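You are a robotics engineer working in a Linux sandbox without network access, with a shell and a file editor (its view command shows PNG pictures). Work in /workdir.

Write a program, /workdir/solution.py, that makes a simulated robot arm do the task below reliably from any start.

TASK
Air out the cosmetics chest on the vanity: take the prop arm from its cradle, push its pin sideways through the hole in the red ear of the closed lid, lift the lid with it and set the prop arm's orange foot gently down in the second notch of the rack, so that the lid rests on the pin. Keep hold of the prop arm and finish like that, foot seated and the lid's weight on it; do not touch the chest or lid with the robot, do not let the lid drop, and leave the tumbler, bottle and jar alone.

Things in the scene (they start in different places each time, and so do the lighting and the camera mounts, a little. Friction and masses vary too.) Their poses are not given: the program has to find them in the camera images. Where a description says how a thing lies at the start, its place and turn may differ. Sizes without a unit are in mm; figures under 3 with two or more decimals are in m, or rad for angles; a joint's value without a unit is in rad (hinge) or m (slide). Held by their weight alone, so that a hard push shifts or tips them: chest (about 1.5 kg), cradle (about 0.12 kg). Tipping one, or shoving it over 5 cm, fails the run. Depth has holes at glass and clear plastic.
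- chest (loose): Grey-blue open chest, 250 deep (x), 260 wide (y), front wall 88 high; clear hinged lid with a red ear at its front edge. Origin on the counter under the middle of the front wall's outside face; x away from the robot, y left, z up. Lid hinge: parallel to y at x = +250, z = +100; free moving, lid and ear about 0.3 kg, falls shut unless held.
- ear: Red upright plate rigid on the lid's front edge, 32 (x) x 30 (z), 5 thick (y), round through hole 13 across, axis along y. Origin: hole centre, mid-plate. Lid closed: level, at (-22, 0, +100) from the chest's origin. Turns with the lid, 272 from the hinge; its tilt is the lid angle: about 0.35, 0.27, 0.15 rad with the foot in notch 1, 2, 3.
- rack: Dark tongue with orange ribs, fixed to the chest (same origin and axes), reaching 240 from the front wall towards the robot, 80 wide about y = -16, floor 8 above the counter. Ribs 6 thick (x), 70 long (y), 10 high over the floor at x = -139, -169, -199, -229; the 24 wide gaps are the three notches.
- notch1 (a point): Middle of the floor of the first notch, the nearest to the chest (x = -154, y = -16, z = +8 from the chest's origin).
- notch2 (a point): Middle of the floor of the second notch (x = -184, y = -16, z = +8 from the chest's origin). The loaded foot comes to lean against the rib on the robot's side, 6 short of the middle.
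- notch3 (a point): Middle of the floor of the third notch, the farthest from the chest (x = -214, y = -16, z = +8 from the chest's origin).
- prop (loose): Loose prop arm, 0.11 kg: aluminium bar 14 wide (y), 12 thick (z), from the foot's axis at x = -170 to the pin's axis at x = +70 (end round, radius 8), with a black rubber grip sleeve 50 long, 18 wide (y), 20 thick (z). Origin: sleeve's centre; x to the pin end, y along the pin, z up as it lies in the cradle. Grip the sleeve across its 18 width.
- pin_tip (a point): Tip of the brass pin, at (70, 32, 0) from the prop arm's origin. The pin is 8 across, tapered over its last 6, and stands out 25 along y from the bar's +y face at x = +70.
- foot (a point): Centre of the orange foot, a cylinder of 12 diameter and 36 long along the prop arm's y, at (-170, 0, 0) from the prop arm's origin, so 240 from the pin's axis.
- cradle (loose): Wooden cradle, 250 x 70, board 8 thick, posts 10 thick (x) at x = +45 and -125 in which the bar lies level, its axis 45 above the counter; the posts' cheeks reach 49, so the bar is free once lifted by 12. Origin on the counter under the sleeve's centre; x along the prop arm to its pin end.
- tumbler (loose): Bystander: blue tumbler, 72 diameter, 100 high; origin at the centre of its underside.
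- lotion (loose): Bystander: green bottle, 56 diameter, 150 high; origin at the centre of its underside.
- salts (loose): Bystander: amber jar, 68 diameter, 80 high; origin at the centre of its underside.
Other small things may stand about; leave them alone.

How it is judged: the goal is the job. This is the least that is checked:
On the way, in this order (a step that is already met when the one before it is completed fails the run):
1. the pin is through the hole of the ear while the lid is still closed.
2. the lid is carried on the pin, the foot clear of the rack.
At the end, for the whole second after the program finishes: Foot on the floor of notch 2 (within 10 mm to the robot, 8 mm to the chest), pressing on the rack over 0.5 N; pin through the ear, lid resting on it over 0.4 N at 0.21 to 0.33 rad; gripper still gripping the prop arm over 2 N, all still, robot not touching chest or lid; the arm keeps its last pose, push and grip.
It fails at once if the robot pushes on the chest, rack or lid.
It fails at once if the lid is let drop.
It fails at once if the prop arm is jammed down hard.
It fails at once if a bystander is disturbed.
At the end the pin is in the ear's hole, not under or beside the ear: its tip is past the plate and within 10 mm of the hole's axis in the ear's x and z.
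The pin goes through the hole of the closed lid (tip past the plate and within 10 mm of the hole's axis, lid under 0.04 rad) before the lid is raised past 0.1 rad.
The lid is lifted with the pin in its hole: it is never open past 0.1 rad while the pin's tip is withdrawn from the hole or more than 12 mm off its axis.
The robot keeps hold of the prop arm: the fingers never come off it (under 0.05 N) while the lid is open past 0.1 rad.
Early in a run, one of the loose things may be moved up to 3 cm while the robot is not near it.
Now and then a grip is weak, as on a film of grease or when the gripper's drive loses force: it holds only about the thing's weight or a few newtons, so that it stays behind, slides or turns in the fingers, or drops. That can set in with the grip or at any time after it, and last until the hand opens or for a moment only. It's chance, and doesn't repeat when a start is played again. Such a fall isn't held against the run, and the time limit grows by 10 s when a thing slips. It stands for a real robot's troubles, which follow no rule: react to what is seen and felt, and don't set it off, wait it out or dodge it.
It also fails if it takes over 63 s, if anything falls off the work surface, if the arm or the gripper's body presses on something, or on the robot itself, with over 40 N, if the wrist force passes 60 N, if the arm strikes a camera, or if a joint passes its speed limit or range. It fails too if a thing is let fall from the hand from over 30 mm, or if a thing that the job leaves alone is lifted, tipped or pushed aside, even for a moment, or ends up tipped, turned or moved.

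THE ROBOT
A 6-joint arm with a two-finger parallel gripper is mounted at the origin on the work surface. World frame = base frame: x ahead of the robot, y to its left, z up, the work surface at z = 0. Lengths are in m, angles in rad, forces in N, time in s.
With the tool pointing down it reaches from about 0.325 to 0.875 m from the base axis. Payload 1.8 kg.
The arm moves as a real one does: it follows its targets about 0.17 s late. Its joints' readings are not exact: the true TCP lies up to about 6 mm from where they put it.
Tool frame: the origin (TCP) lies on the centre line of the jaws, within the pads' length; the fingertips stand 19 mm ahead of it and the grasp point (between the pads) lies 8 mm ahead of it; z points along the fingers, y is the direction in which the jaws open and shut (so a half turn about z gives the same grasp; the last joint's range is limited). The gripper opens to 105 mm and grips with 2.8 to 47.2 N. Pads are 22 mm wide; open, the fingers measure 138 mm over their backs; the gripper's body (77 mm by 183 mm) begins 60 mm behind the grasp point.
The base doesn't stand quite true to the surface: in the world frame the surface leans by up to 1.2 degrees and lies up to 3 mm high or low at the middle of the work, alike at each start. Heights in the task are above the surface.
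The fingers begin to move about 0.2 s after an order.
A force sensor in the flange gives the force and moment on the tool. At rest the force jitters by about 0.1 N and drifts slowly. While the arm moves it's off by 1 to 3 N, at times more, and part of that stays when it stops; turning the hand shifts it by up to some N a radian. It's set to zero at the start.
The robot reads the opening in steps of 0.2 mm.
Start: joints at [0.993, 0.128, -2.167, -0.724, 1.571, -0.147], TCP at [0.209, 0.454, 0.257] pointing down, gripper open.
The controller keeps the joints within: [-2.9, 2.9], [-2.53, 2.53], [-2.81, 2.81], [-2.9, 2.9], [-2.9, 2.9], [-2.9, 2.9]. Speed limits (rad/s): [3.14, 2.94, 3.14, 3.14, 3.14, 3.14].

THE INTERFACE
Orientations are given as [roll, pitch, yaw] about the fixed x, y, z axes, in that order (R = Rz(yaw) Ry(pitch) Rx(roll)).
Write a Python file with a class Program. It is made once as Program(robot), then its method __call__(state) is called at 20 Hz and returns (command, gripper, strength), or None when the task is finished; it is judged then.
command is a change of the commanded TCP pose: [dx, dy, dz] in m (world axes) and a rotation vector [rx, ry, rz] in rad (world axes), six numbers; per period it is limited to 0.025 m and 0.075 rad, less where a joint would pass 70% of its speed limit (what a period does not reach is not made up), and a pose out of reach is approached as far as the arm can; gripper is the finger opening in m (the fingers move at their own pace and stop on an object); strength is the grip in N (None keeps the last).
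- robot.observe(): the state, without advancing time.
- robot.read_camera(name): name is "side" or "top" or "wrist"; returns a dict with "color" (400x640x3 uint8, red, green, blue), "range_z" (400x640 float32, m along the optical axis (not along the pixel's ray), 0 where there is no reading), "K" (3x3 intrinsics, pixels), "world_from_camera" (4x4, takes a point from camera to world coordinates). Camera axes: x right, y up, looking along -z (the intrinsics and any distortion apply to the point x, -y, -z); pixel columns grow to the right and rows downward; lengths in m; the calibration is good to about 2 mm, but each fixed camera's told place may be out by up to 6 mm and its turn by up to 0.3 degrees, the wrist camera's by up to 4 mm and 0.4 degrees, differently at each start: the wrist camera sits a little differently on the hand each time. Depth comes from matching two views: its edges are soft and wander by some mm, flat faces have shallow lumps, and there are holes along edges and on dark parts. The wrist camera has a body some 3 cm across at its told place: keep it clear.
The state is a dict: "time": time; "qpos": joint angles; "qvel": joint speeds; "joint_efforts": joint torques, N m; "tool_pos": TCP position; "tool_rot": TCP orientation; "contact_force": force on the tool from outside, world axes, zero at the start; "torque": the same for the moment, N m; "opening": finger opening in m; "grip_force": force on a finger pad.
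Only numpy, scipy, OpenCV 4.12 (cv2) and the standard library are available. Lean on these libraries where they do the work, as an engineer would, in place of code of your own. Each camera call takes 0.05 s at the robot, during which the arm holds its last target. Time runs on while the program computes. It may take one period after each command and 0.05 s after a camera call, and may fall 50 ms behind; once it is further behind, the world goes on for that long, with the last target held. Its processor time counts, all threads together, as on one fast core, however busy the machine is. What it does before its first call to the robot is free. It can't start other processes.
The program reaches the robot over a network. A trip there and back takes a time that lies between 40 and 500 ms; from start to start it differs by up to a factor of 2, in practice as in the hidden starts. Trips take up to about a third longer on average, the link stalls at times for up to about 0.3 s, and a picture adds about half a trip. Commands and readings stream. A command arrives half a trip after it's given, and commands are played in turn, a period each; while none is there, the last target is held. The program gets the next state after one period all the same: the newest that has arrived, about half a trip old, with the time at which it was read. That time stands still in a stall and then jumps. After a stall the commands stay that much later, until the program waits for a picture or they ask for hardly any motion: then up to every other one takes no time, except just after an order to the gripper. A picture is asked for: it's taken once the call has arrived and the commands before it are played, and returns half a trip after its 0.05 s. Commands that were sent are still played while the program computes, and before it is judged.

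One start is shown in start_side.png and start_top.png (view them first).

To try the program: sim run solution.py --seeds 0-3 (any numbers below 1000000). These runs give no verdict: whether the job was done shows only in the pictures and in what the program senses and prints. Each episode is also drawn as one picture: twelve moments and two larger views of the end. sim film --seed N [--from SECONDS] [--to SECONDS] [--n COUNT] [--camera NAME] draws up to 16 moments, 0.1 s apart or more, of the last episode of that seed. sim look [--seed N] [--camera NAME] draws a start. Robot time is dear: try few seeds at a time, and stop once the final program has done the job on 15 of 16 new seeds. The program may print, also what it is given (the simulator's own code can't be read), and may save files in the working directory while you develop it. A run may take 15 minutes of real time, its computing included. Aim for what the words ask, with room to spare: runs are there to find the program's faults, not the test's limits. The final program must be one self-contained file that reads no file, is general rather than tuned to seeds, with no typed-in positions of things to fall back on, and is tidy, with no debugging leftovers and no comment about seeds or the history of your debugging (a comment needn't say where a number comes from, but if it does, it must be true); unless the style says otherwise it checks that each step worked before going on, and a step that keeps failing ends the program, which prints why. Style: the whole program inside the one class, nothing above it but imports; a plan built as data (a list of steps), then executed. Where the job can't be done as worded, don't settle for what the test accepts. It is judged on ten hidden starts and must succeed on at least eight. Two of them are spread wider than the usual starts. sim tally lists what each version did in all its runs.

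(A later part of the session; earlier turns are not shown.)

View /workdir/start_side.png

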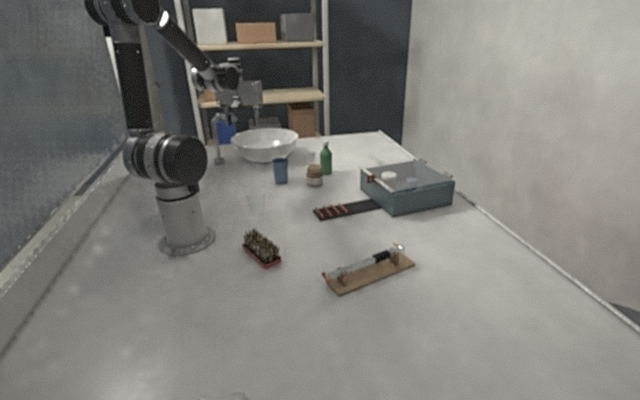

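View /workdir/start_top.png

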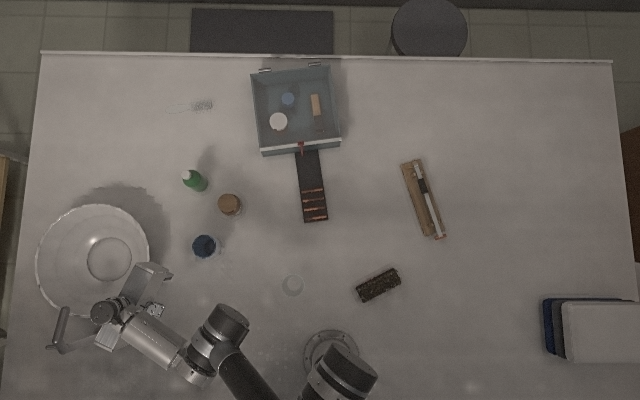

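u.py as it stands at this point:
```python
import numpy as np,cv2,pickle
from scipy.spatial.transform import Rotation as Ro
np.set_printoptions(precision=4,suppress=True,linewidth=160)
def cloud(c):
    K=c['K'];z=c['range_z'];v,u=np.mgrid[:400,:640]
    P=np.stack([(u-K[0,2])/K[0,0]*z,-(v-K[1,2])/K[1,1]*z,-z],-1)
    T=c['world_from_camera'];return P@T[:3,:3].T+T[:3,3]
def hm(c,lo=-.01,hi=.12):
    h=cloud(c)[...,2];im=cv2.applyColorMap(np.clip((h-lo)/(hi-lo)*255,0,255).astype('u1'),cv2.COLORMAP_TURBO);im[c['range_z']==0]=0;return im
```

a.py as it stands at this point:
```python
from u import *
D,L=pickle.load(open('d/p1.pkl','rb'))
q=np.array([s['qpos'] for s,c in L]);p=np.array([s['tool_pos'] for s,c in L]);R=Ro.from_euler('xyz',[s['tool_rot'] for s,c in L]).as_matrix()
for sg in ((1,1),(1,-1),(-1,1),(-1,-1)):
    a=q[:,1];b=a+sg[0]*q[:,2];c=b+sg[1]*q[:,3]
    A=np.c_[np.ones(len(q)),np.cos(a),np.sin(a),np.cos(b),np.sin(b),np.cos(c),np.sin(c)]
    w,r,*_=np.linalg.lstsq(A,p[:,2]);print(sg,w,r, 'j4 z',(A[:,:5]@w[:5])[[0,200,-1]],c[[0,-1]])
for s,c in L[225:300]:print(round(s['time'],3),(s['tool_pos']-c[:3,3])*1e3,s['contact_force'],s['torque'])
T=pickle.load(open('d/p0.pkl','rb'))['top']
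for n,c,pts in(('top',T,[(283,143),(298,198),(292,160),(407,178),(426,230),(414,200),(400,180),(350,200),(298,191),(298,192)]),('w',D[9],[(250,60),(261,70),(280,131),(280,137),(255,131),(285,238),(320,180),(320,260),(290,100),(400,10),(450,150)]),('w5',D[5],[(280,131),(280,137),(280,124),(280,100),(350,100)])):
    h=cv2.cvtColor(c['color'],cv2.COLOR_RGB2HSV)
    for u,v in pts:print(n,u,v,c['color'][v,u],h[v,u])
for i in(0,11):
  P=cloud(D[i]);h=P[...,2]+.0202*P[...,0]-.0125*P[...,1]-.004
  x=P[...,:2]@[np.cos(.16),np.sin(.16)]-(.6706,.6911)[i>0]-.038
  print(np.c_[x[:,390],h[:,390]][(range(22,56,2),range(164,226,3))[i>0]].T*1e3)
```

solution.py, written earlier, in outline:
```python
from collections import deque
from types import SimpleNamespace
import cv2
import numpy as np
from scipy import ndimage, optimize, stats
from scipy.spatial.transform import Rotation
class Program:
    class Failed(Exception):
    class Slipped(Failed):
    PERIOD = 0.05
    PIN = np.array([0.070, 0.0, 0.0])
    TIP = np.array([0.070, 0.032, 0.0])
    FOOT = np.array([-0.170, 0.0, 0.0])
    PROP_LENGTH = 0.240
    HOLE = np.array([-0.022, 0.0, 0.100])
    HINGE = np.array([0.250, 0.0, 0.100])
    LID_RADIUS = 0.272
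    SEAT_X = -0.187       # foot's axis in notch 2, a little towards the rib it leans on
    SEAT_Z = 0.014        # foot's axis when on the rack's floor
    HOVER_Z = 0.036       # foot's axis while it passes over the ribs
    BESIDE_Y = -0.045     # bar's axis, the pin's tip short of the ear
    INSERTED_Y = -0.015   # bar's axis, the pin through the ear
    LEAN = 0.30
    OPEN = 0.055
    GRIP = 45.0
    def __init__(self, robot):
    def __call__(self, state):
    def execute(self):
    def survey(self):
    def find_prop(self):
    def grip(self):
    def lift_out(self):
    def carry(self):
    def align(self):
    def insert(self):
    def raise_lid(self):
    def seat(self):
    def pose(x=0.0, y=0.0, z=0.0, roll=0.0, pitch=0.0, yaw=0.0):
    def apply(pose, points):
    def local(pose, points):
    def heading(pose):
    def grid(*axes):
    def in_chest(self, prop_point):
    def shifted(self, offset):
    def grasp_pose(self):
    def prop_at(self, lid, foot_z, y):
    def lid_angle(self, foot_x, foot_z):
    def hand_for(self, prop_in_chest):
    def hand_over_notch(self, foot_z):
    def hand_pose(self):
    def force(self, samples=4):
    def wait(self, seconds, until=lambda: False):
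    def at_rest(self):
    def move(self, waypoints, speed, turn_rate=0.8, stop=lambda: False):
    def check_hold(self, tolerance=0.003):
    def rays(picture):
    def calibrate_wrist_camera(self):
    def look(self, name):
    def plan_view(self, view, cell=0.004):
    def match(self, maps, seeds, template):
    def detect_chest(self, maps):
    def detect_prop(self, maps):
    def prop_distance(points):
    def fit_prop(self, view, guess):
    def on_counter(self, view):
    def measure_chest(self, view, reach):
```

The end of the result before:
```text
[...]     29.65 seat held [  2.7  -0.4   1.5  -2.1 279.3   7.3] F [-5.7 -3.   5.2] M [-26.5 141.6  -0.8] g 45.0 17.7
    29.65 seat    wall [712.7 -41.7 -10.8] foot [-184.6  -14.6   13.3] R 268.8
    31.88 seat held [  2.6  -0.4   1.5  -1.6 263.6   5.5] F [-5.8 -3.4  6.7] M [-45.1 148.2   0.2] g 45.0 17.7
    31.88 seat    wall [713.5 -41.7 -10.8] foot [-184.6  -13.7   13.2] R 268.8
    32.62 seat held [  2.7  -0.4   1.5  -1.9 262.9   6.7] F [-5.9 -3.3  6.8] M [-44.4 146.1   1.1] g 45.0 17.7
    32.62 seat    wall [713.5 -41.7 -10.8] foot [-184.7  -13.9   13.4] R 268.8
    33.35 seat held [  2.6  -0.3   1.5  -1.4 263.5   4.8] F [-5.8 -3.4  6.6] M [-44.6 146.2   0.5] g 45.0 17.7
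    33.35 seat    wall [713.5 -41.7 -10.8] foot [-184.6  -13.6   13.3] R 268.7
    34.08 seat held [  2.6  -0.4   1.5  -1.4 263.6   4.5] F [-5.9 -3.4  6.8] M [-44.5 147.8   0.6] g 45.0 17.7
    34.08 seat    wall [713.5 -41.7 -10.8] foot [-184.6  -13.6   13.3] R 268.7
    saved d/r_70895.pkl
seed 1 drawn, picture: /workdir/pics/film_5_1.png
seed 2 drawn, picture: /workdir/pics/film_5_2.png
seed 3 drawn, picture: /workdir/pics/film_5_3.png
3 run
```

View /workdir/pics/film_5_3.png

```bash
cd /workdir; cat > a.py <<'E'
from u import *
from solution import Program
pics,log,tm,m=pickle.load(open('d/r_70895.pkl','rb'))
p=Program(None)
np.set_printoptions(precision=2)
for st,t,cur in log[::2]:
    if 8.5<st['time']<21:
        p.state=st;h=p.hand_pose();print('%.2f'%st['time'],cur,t[:3,3]*1e3,(h-t)[:3,3]*1e3,Ro.from_matrix(h[:3,:3]@t[:3,:3].T).as_rotvec()*1e3,st['contact_force'],st['torque'])
I=[c['color'][...,::-1] for n,t,cur,c,*_ in pics]
I=[I[i] for i in (2,3,5,8,9,10)]
cv2.imwrite('m.png',np.vstack([np.hstack(I[i:i+3]) for i in (0,3)]))
E
python3 a.py
```

View /workdir/m.png

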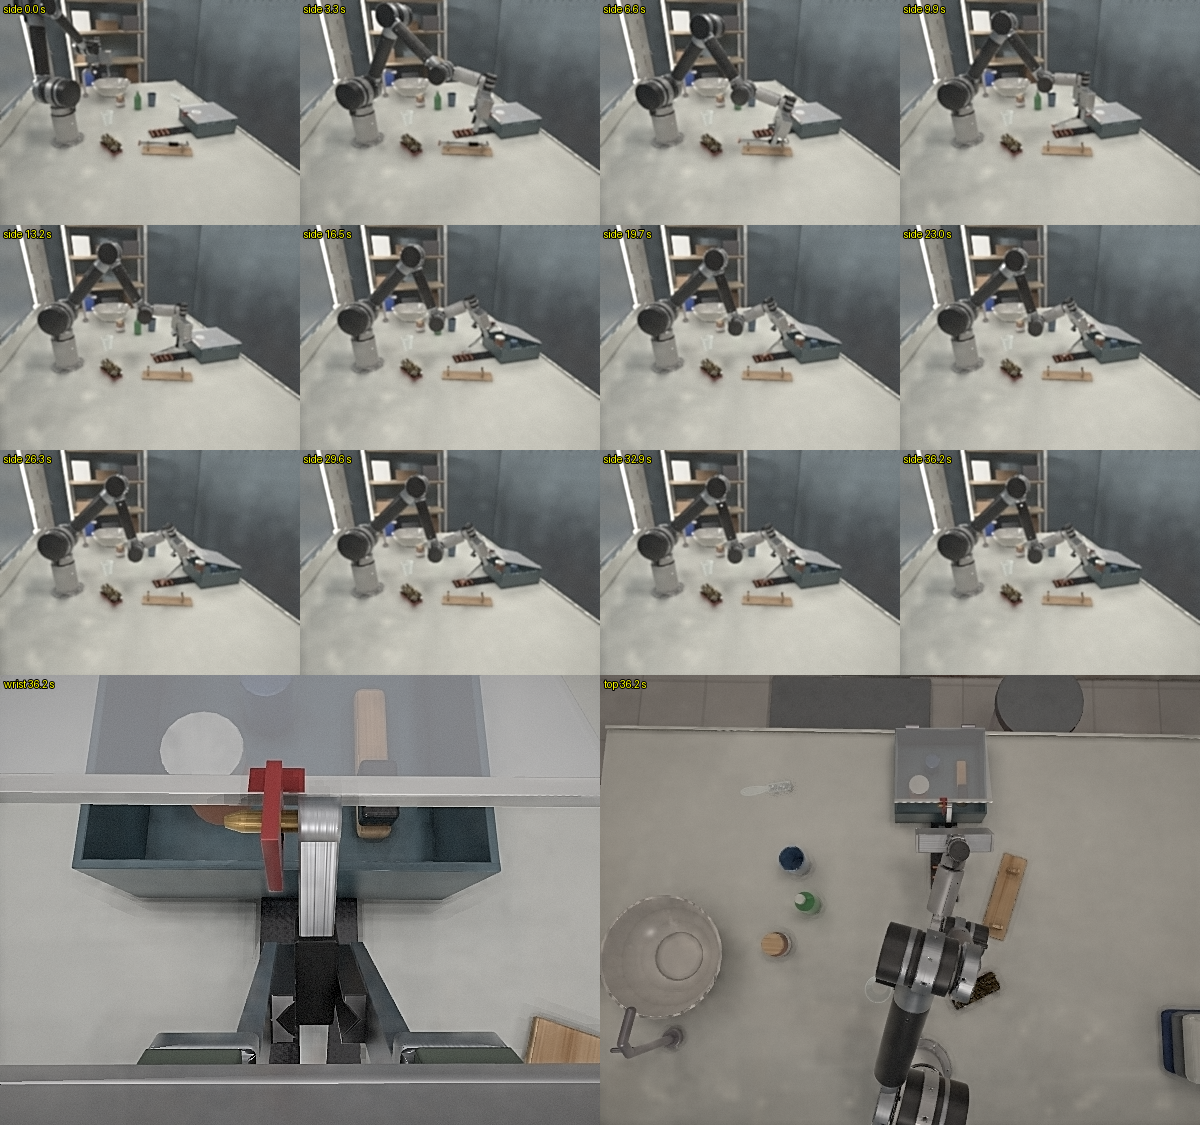

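```text
8.52 carry [614.59 -52.28 122.76] [ 1.29 -2.3   4.82] [-2.16  1.    7.76] [-1.81 -1.31 -1.24] [ 0.04 -0.11 -0.02]
8.62 carry [614.59 -52.28 122.76] [ 1.24 -0.27  4.81] [-1.97 -4.21  3.06] [-2.19 -1.57 -1.73] [ 0.   -0.1  -0.04]
8.72 carry [614.59 -52.28 122.76] [1.14 0.   4.79] [-1.92 -6.34  0.8 ] [-1.84 -1.51 -1.52] [-0.01 -0.08 -0.03]
8.81 carry [614.59 -52.28 122.76] [1.08 0.07 4.68] [-1.84 -7.1  -0.01] [-1.5  -2.06 -0.99] [-0.01 -0.09 -0.01]
8.92 carry [614.59 -52.28 122.76] [0.63 0.17 3.2 ] [-1.31 -5.16 -0.34] [-1.87 -1.58 -1.48] [-0.03 -0.09 -0.02]
9.02 carry [614.59 -52.28 122.76] [0.21 0.27 1.84] [-0.82 -3.11 -0.4 ] [-1.98 -1.36 -1.25] [-0.   -0.08 -0.01]
9.12 carry [614.59 -52.28 122.76] [0.07 0.32 1.24] [-0.63 -2.35 -0.39] [-1.78 -1.   -0.8 ] [-0.02 -0.1  -0.01]
9.32 align [613.55 -49.47 122.76] [ 1.08 -2.49  1.06] [-0.42 -3.11  5.18] [-1.51 -1.47 -1.33] [ 0.   -0.1  -0.03]
9.43 align [611.13 -42.9  122.76] [ 3.45 -9.02  1.  ] [-0.13 -5.02 17.73] [-1.82 -1.34 -0.99] [-0.03 -0.08 -0.02]
9.53 align [607.66 -33.52 122.76] [  6.07 -16.37   0.2 ] [ 0.35 -6.13 31.77] [-1.59 -2.04 -0.97] [-0.04 -0.12 -0.02]
9.63 align [605.03 -26.41 120.34] [  6.3  -18.39   0.41] [ 1.05 -3.17 35.81] [-1.58 -2.2  -1.24] [-0.04 -0.1  -0.01]
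9.73 align [603.79 -23.05 113.92] [  3.92 -13.69   4.39] [ 2.14  2.23 28.16] [-1.86 -1.86 -2.18] [-0.01 -0.09 -0.03]
9.83 align [603.69 -22.78 104.22] [ 1.97 -6.34 14.54] [ 0.66  0.55 15.87] [-1.63 -1.14 -1.38] [ 0.01 -0.11 -0.02]
9.93 align [603.69 -22.78  94.22] [ 1.44 -1.58 24.45] [-1.21 -5.67  7.45] [-2.36 -1.51 -1.57] [ 0.03 -0.06 -0.03]
10.03 align [603.69 -22.78  84.22] [ 2.42  0.11 31.27] [ -2.11 -13.77   3.15] [-2.18 -0.51  0.51] [-0.   -0.09 -0.03]
10.13 align [603.69 -22.78  75.01] [ 1.48  0.42 29.05] [-1.52 -9.5   1.01] [-1.87 -1.79 -0.89] [-0.02 -0.08 -0.02]
10.23 align [603.69 -22.78  69.61] [ 0.2   0.62 21.18] [-0.52 -3.24  0.23] [-2.62 -1.81 -1.21] [-0.02 -0.08 -0.02]
10.33 align [603.69 -22.78  68.21] [-0.43  0.73 11.58] [-0.04 -0.19  0.03] [-1.76 -1.21 -1.7 ] [-0.03 -0.09 -0.02]
10.43 align [603.69 -22.78  68.21] [-0.72  0.76  4.13] [ 0.14  1.09 -0.04] [-2.01 -1.25 -1.23] [-0.02 -0.12 -0.01]
10.53 align [603.69 -22.78  68.21] [-0.63  0.75  1.  ] [ 0.09  0.62 -0.02] [-2.22 -1.15 -1.67] [-0.03 -0.1  -0.03]
10.63 align [603.69 -22.78  68.21] [-0.11  0.68  1.08] [-0.28 -1.72  0.  ] [-2.23 -1.2  -1.73] [-0.02 -0.11 -0.02]
10.73 align [603.64 -22.77  68.02] [0.11 0.64 1.42] [-0.45 -2.55 -0.01] [-2.01 -0.81 -1.24] [-0.03 -0.1  -0.03]
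10.95 align [603.52 -22.75  67.49] [0.29 0.59 1.99] [-0.48 -2.78 -0.05] [-1.92 -1.14 -1.02] [-0.02 -0.1  -0.01]
11.04 align [603.39 -22.73  66.97] [0.42 0.59 2.53] [-0.48 -2.79 -0.  ] [-1.84 -0.8  -1.07] [-0.01 -0.1  -0.03]
11.15 align [603.37 -22.73  66.91] [0.76 0.54 2.77] [-0.69 -4.26 -0.03] [-1.81 -1.13 -1.42] [-0.02 -0.11 -0.03]
11.25 align [603.37 -22.73  66.91] [0.68 0.53 2.01] [-0.65 -3.88 -0.02] [-2.36 -0.81 -1.52] [-0.02 -0.1  -0.03]
11.35 align [603.37 -22.73  66.91] [-0.18  0.68  0.86] [-0.29 -1.73 -0.03] [-2.06 -1.25 -1.26] [-0.03 -0.1  -0.04]
11.45 insert [603.42 -22.43  66.91] [-0.44  0.42  0.58] [-0.19 -1.13 -0.03] [-2.08 -1.5  -1.4 ] [-0.01 -0.11 -0.02]
11.68 insert [603.64 -20.94  66.92] [-0.64 -1.06  0.56] [-0.23 -1.16 -0.04] [-2.38 -1.49 -0.85] [-0.02 -0.11 -0.04]
11.78 insert [604.03 -18.27  66.93] [-1.03 -3.73  0.57] [-0.23 -1.19 -0.01] [-2.13 -0.99 -1.05] [-0.02 -0.12 -0.02]
11.88 insert [604.47 -15.31  66.95] [-1.46 -6.13  0.54] [-0.32 -1.12 -1.31] [-1.7  -1.52 -0.95] [-0.05 -0.11 -0.04]
11.97 insert [604.9  -12.34  66.97] [-1.82 -6.75  0.51] [-0.47 -1.05 -0.84] [-1.47 -1.23 -0.87] [-0.03 -0.1  -0.02]
12.07 insert [605.34  -9.37  66.99] [-2.18 -6.73  0.49] [-0.68 -0.95 -0.26] [-1.78 -1.36 -1.71] [-0.01 -0.11 -0.02]
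12.18 insert [605.78  -6.4   67.  ] [-2.56 -6.63  0.4 ] [-0.86 -0.78  0.02] [-1.57 -0.95 -1.39] [-0.01 -0.12 -0.02]
12.28 insert [606.21  -3.43  67.02] [-3.22 -6.55 -0.4 ] [-0.94  0.6   0.19] [-1.92 -1.83 -1.26] [ 0.   -0.1  -0.01]
12.38 insert [606.65  -0.47  67.04] [-2.95 -6.67 -0.4 ] [-1.24 -0.11  0.12] [-1.95 -1.04 -1.55] [-0.02 -0.11 -0.02]
12.47 insert [607.09   2.5   67.06] [-1.57 -6.93  0.66] [-1.96 -3.43  0.11] [-2.19 -1.61 -1.34] [-0.01 -0.1  -0.04]
12.57 insert [607.45   4.98  67.07] [-0.7  -6.41  1.35] [-1.51 -5.73  0.03] [-1.74 -1.3  -1.57] [-0.01 -0.1  -0.02]
12.68 insert [607.64   6.27  67.08] [-0.56 -4.72  1.24] [-1.21 -4.39  0.04] [-2.17 -1.42 -1.12] [-0.01 -0.1  -0.03]
12.78 insert [607.67   6.47  67.08] [-0.33 -2.23  1.07] [-0.96 -3.42  0.21] [-1.72 -0.77 -1.43] [-0.   -0.12 -0.03]
12.88 insert [607.67   6.47  67.08] [-0.12 -0.4   1.  ] [-0.83 -2.91  0.33] [-2.21 -1.11 -1.2 ] [-0.02 -0.12 -0.04]
12.97 insert [607.67   6.47  67.08] [-0.04  0.37  0.97] [-0.76 -2.62  0.31] [-2.34 -1.32 -1.18] [-0.01 -0.1  -0.03]
13.07 raise_lid [607.58   6.59  67.56] [0.07 0.36 0.5 ] [-0.44 -1.17  0.28] [-1.87 -1.68 -0.94] [-0.01 -0.12 -0.03]
13.29 raise_lid [607.51   6.92  69.97] [ 0.13  0.05 -1.95] [1.48 8.96 0.8 ] [-1.97 -1.26 -1.11] [-0.03 -0.1  -0.03]
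13.39 raise_lid [607.86   7.18  74.33] [-0.21 -0.19 -6.3 ] [ 5.06 31.01  1.2 ] [-1.94 -1.25 -1.15] [-0.   -0.11 -0.02]
13.49 raise_lid [608.9    7.05  79.19] [ -0.86  -0.1  -10.82] [ 9.19 58.53  0.48] [-2.66 -1.17 -2.58] [-0.01 -0.03 -0.02]
13.59 raise_lid [610.26   6.83  83.99] [ -1.24   0.66 -13.54] [11.61 71.71  0.42] [-3.11 -1.76 -3.84] [-0.02  0.12 -0.02]
13.69 raise_lid [611.84   6.57  88.72] [ -3.06   1.67 -15.44] [13.59 80.29  0.86] [-2.33 -1.62 -3.62] [-0.06  0.14 -0.03]
13.79 raise_lid [613.64   6.28  93.37] [ -3.3    2.05 -15.17] [14.79 81.43  1.02] [-3.21 -2.05 -3.39] [-0.04  0.27 -0.04]
13.89 raise_lid [615.64   5.96  97.94] [ -3.62   2.19 -14.99] [15.1  81.82  1.23] [-3.93 -1.04 -3.07] [-0.    0.35 -0.01]
13.99 raise_lid [617.84   5.61 102.42] [ -3.83   2.27 -14.46] [15.02 81.34  1.41] [-4.17 -0.99 -3.26] [ 0.    0.41 -0.03]
14.09 raise_lid [620.21   5.23 106.8 ] [ -3.69   2.28 -13.05] [14.8  79.11  1.51] [-3.33 -1.33 -2.99] [ 0.02  0.48 -0.01]
14.19 raise_lid [622.76   4.83 111.07] [ -3.36   2.24 -10.89] [14.33 75.77  1.59] [-4.98 -1.04 -2.45] [-0.    0.54 -0.02]
14.29 raise_lid [625.47   4.41 115.25] [-2.8   2.15 -8.13] [13.79 71.2   1.61] [-4.4  -0.83 -3.31] [ 0.02  0.55 -0.02]
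14.39 raise_lid [628.33   3.97 119.33] [-2.67  2.19 -6.93] [13.59 69.25  1.83] [-4.38 -1.39 -2.84] [ 0.03  0.58 -0.  ]
14.49 raise_lid [631.33   3.51 123.29] [-2.9   2.26 -6.8 ] [13.64 69.23  2.02] [-4.29 -0.95 -2.62] [ 0.05  0.63 -0.  ]
14.59 raise_lid [634.47   3.02 127.16] [-3.06  2.31 -6.61] [13.54 69.12  2.15] [-5.05 -0.18 -2.29] [0.05 0.64 0.  ]
14.69 raise_lid [637.46   2.57 130.65] [-2.88  2.28 -5.99] [13.17 66.52  2.25] [-4.51 -0.8  -2.49] [ 0.05  0.64 -0.02]
14.79 raise_lid [639.27   2.29 132.7 ] [-1.37  2.06 -3.97] [11.22 53.09  2.2 ] [-5.49 -1.14 -2.35] [ 0.07  0.66 -0.  ]
14.89 raise_lid [639.76   2.21 133.26] [ 1.17  1.67 -1.09] [ 7.99 30.79  2.06] [-4.77 -0.28 -2.49] [0.07 0.66 0.  ]
14.98 raise_lid [639.76   2.21 133.26] [3.1  1.22 0.98] [ 4.5  12.72  2.03] [-5.39 -0.45 -2.14] [0.12 0.65 0.05]
15.09 raise_lid [639.76   2.21 133.26] [4.16 0.8  1.98] [1.88 1.33 1.45] [-5.07  0.08 -2.02] [0.12 0.6  0.06]
15.19 raise_lid [639.76   2.21 133.26] [3.74 0.64 1.71] [ 0.74 -0.66  1.08] [-4.31 -0.51 -2.9 ] [0.1  0.62 0.01]
15.29 raise_lid [639.76   2.21 133.26] [3.67 0.52 1.87] [ 0.13 -1.9   0.84] [-3.96 -0.74 -2.55] [0.09 0.6  0.01]
15.39 raise_lid [639.76   2.21 133.26] [3.61 0.48 1.91] [-0.17 -2.39  0.75] [-3.67 -0.46 -2.68] [0.08 0.59 0.  ]
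15.49 seat [639.98   2.19 133.26] [3.31 0.47 1.79] [-0.45 -1.87  0.64] [-3.63 -0.44 -2.32] [0.1  0.58 0.04]
15.70 seat [640.21   2.17 132.39] [2.96 0.47 2.45] [-0.49  1.1   0.54] [-3.53 -0.35 -2.55] [0.11 0.59 0.03]
15.80 seat [640.17   2.19 130.35] [3.03 0.43 4.46] [-0.09  5.71  0.5 ] [-3.65 -0.18 -2.42] [0.1  0.61 0.05]
15.90 seat [639.5    2.31 127.43] [3.9  0.31 7.09] [0.47 8.93 0.58] [-3.92  0.13 -2.35] [0.1  0.62 0.04]
15.99 seat [638.84   2.43 124.5 ] [4.84 0.13 9.02] [ 0.76 10.02  0.55] [-5.11 -0.83 -1.71] [0.08 0.69 0.01]
16.09 seat [638.22   2.54 121.66] [5.38 0.08 9.45] [1.21 9.8  0.22] [-5.8   0.4  -1.32] [0.13 0.74 0.06]
16.20 seat [637.82   2.61 119.78] [4.73 0.11 7.39] [1.3  9.48 0.15] [-5.35 -0.27 -1.88] [0.12 0.76 0.08]
16.30 seat [637.66   2.64 119.07] [4.23 0.15 4.99] [1.02 6.2  0.18] [-5.07 -0.02 -1.6 ] [0.17 0.75 0.08]
16.40 seat [637.66   2.64 119.07] [3.7  0.2  2.52] [0.65 2.81 0.17] [-5.08 -0.15 -2.28] [0.16 0.78 0.08]
16.50 seat [637.66   2.64 119.07] [3.43 0.08 1.27] [-0.28  0.78 -0.15] [-4.73 -0.18 -2.23] [0.15 0.77 0.1 ]
16.60 seat [637.71   2.63 118.98] [3.46 0.08 1.44] [-0.52 -1.19 -0.11] [-4.95 -0.15 -2.12] [0.14 0.75 0.09]
16.79 seat [637.87   2.6  118.69] [3.42 0.08 2.07] [-0.84 -3.17  0.02] [-4.38 -0.3  -2.45] [0.15 0.72 0.07]
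16.79 seat [638.02   2.58 118.4 ] [3.27 0.1  2.36] [-1.   -3.94  0.16] [-4.38 -0.3  -2.45] [0.15 0.72 0.07]
17.02 seat [638.05   2.57 118.34] [3.25 0.12 2.43] [-1.04 -4.13  0.23] [-4.48 -0.24 -2.25] [0.15 0.72 0.08]
17.12 seat [638.05   2.57 118.34] [3.25 0.1  2.44] [-1.04 -4.15  0.17] [-4.47 -0.06 -2.35] [0.14 0.71 0.09]
17.22 seat [638.05   2.57 118.34] [3.25 0.1  2.45] [-1.05 -4.17  0.18] [-4.6  -0.23 -2.19] [0.15 0.71 0.08]
17.32 seat [638.05   2.57 118.34] [3.25 0.11 2.44] [-1.07 -4.14  0.2 ] [-4.77 -0.26 -2.42] [0.15 0.71 0.08]
17.42 seat [638.05   2.57 118.34] [3.09 0.13 1.81] [-0.91 -3.15  0.13] [-5.09  0.02 -2.2 ] [0.15 0.75 0.1 ]
17.52 seat [638.05   2.57 118.34] [3.   0.15 1.43] [-0.6  -2.6  -0.37] [-5.25 -0.22 -1.88] [0.17 0.77 0.1 ]
17.61 seat [638.05   2.57 118.34] [2.99 0.15 1.4 ] [-0.61 -2.57 -0.33] [-5.53 -0.05 -2.25] [0.17 0.77 0.1 ]
17.72 seat [638.05   2.57 118.34] [2.98 0.15 1.38] [-0.61 -2.5  -0.34] [-5.33 -0.15 -2.24] [0.17 0.76 0.08]
17.93 seat [638.     2.55 118.08] [3.04 0.18 1.66] [-1.04 -2.81  0.13] [-5.51 -0.08 -2.06] [0.16 0.76 0.09]
18.03 seat [637.93   2.53 117.75] [2.94 0.22 1.56] [-1.42 -1.52  0.72] [-5.41 -0.56 -2.15] [0.15 0.78 0.09]
18.12 seat [637.89   2.51 117.51] [2.94 0.22 1.64] [-1.77 -1.25  1.12] [-5.3  -0.31 -2.03] [0.13 0.76 0.08]
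18.23 seat [637.89   2.51 117.51] [2.93 0.22 1.65] [-1.79 -1.24  1.14] [-5.17 -0.38 -1.95] [0.13 0.75 0.08]
18.32 seat [637.89   2.51 117.51] [2.93 0.24 1.64] [-1.42 -1.24  0.41] [-5.17 -0.01 -1.82] [0.17 0.75 0.1 ]
18.43 seat [637.89   2.51 117.51] [2.92 0.23 1.62] [-1.28 -1.22  0.14] [-5.09 -0.08 -1.85] [0.17 0.75 0.11]
18.52 seat [637.89   2.51 117.51] [2.93 0.24 1.6 ] [-1.26 -1.17  0.1 ] [-5.43  0.2  -2.13] [0.17 0.77 0.11]
18.63 seat [637.89   2.51 117.51] [3.48 0.14 1.81] [-1.33 -2.14 -0.15] [-4.99 -0.27 -2.16] [0.12 0.74 0.05]
18.73 seat [637.89   2.51 117.51] [3.51 0.16 1.41] [-1.27 -1.7  -0.16] [-5.33 -0.29 -2.22] [0.1  0.78 0.04]
18.83 seat [637.95   2.5  117.43] [3.43 0.16 1.4 ] [-1.01 -1.43 -0.39] [-5.33 -0.56 -1.77] [0.12 0.76 0.05]
18.97 seat [638.2    2.47 117.11] [3.17 0.2  1.69] [-0.14 -0.79 -1.24] [-5.29 -0.1  -2.03] [0.11 0.78 0.05]
19.15 seat [638.46   2.44 116.77] [2.91 0.22 2.04] [ 0.78 -0.25 -2.18] [-5.55 -0.46 -1.88] [0.12 0.77 0.04]
19.25 seat [638.53   2.44 116.67] [2.84 0.26 2.16] [ 1.08 -0.11 -2.44] [-5.55 -0.25 -1.98] [0.12 0.78 0.05]
19.35 seat [638.53   2.44 116.67] [2.83 0.24 2.09] [ 1.07 -0.01 -2.47] [-5.47 -0.63 -1.6 ] [0.11 0.75 0.06]
19.45 seat [638.53   2.44 116.67] [3.04 0.22 1.38] [ 1.11  0.57 -2.45] [-5.21 -0.39 -1.94] [0.1  0.77 0.01]
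19.55 seat [638.53   2.44 116.67] [3.28 0.2  0.76] [ 1.16  0.99 -2.47] [-5.65 -0.52 -2.14] [0.11 0.76 0.03]
19.65 seat [638.53   2.44 116.67] [3.22 0.16 0.49] [ 0.82  1.44 -1.74] [-5.58 -0.71 -2.33] [ 0.06  0.77 -0.01]
19.75 seat [638.53   2.44 116.67] [3.22 0.17 0.49] [ 0.55  1.48 -1.1 ] [-5.8  -1.   -2.07] [ 0.05  0.78 -0.03]
19.85 seat [638.53   2.44 116.67] [3.23 0.17 0.5 ] [ 0.35  1.47 -0.73] [-5.71 -1.29 -2.15] [ 0.03  0.79 -0.04]
19.95 seat [638.53   2.44 116.67] [3.23 0.16 0.5 ] [ 0.25  1.49 -0.49] [-5.39 -1.21 -2.17] [ 0.03  0.78 -0.04]
20.05 seat [638.61   2.42 116.61] [3.16 0.19 0.57] [ 0.27  1.68 -0.39] [-5.56 -1.41 -1.92] [ 0.04  0.76 -0.08]
20.28 seat [638.93   2.37 116.31] [3.09 0.21 1.53] [ 0.35  0.02 -0.51] [-5.32 -1.21 -2.93] [ 0.03  0.75 -0.08]
20.38 seat [639.27   2.3  115.99] [2.81 0.27 2.01] [ 0.69  0.32 -0.77] [-5.32 -1.24 -2.62] [ 0.05  0.74 -0.06]
20.48 seat [639.4    2.28 115.88] [2.82 0.26 2.46] [ 0.6  -0.57 -0.6 ] [-4.55 -0.9  -2.67] [ 0.05  0.72 -0.04]
20.58 seat [639.4    2.28 115.88] [3.43 0.21 2.58] [ 0.24 -2.42 -0.21] [-5.73 -0.97 -2.26] [ 0.06  0.77 -0.03]
20.68 seat [639.4    2.28 115.88] [3.58 0.2  1.87] [ 0.15 -2.16  0.09] [-5.46 -0.56 -2.3 ] [0.09 0.78 0.01]
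20.77 seat [639.4    2.28 115.88] [3.54 0.21 1.51] [ 0.17 -1.79  0.18] [-5.85 -0.48 -2.31] [ 0.08  0.79 -0.01]
20.88 seat [639.4    2.28 115.88] [3.57 0.2  1.53] [ 0.16 -1.95  0.15] [-5.77 -0.66 -2.3 ] [0.09 0.78 0.  ]
20.98 seat [639.4    2.28 115.88] [3.57 0.21 1.53] [ 0.16 -1.98  0.19] [-5.53 -1.01 -2.42] [0.08 0.79 0.  ]
```

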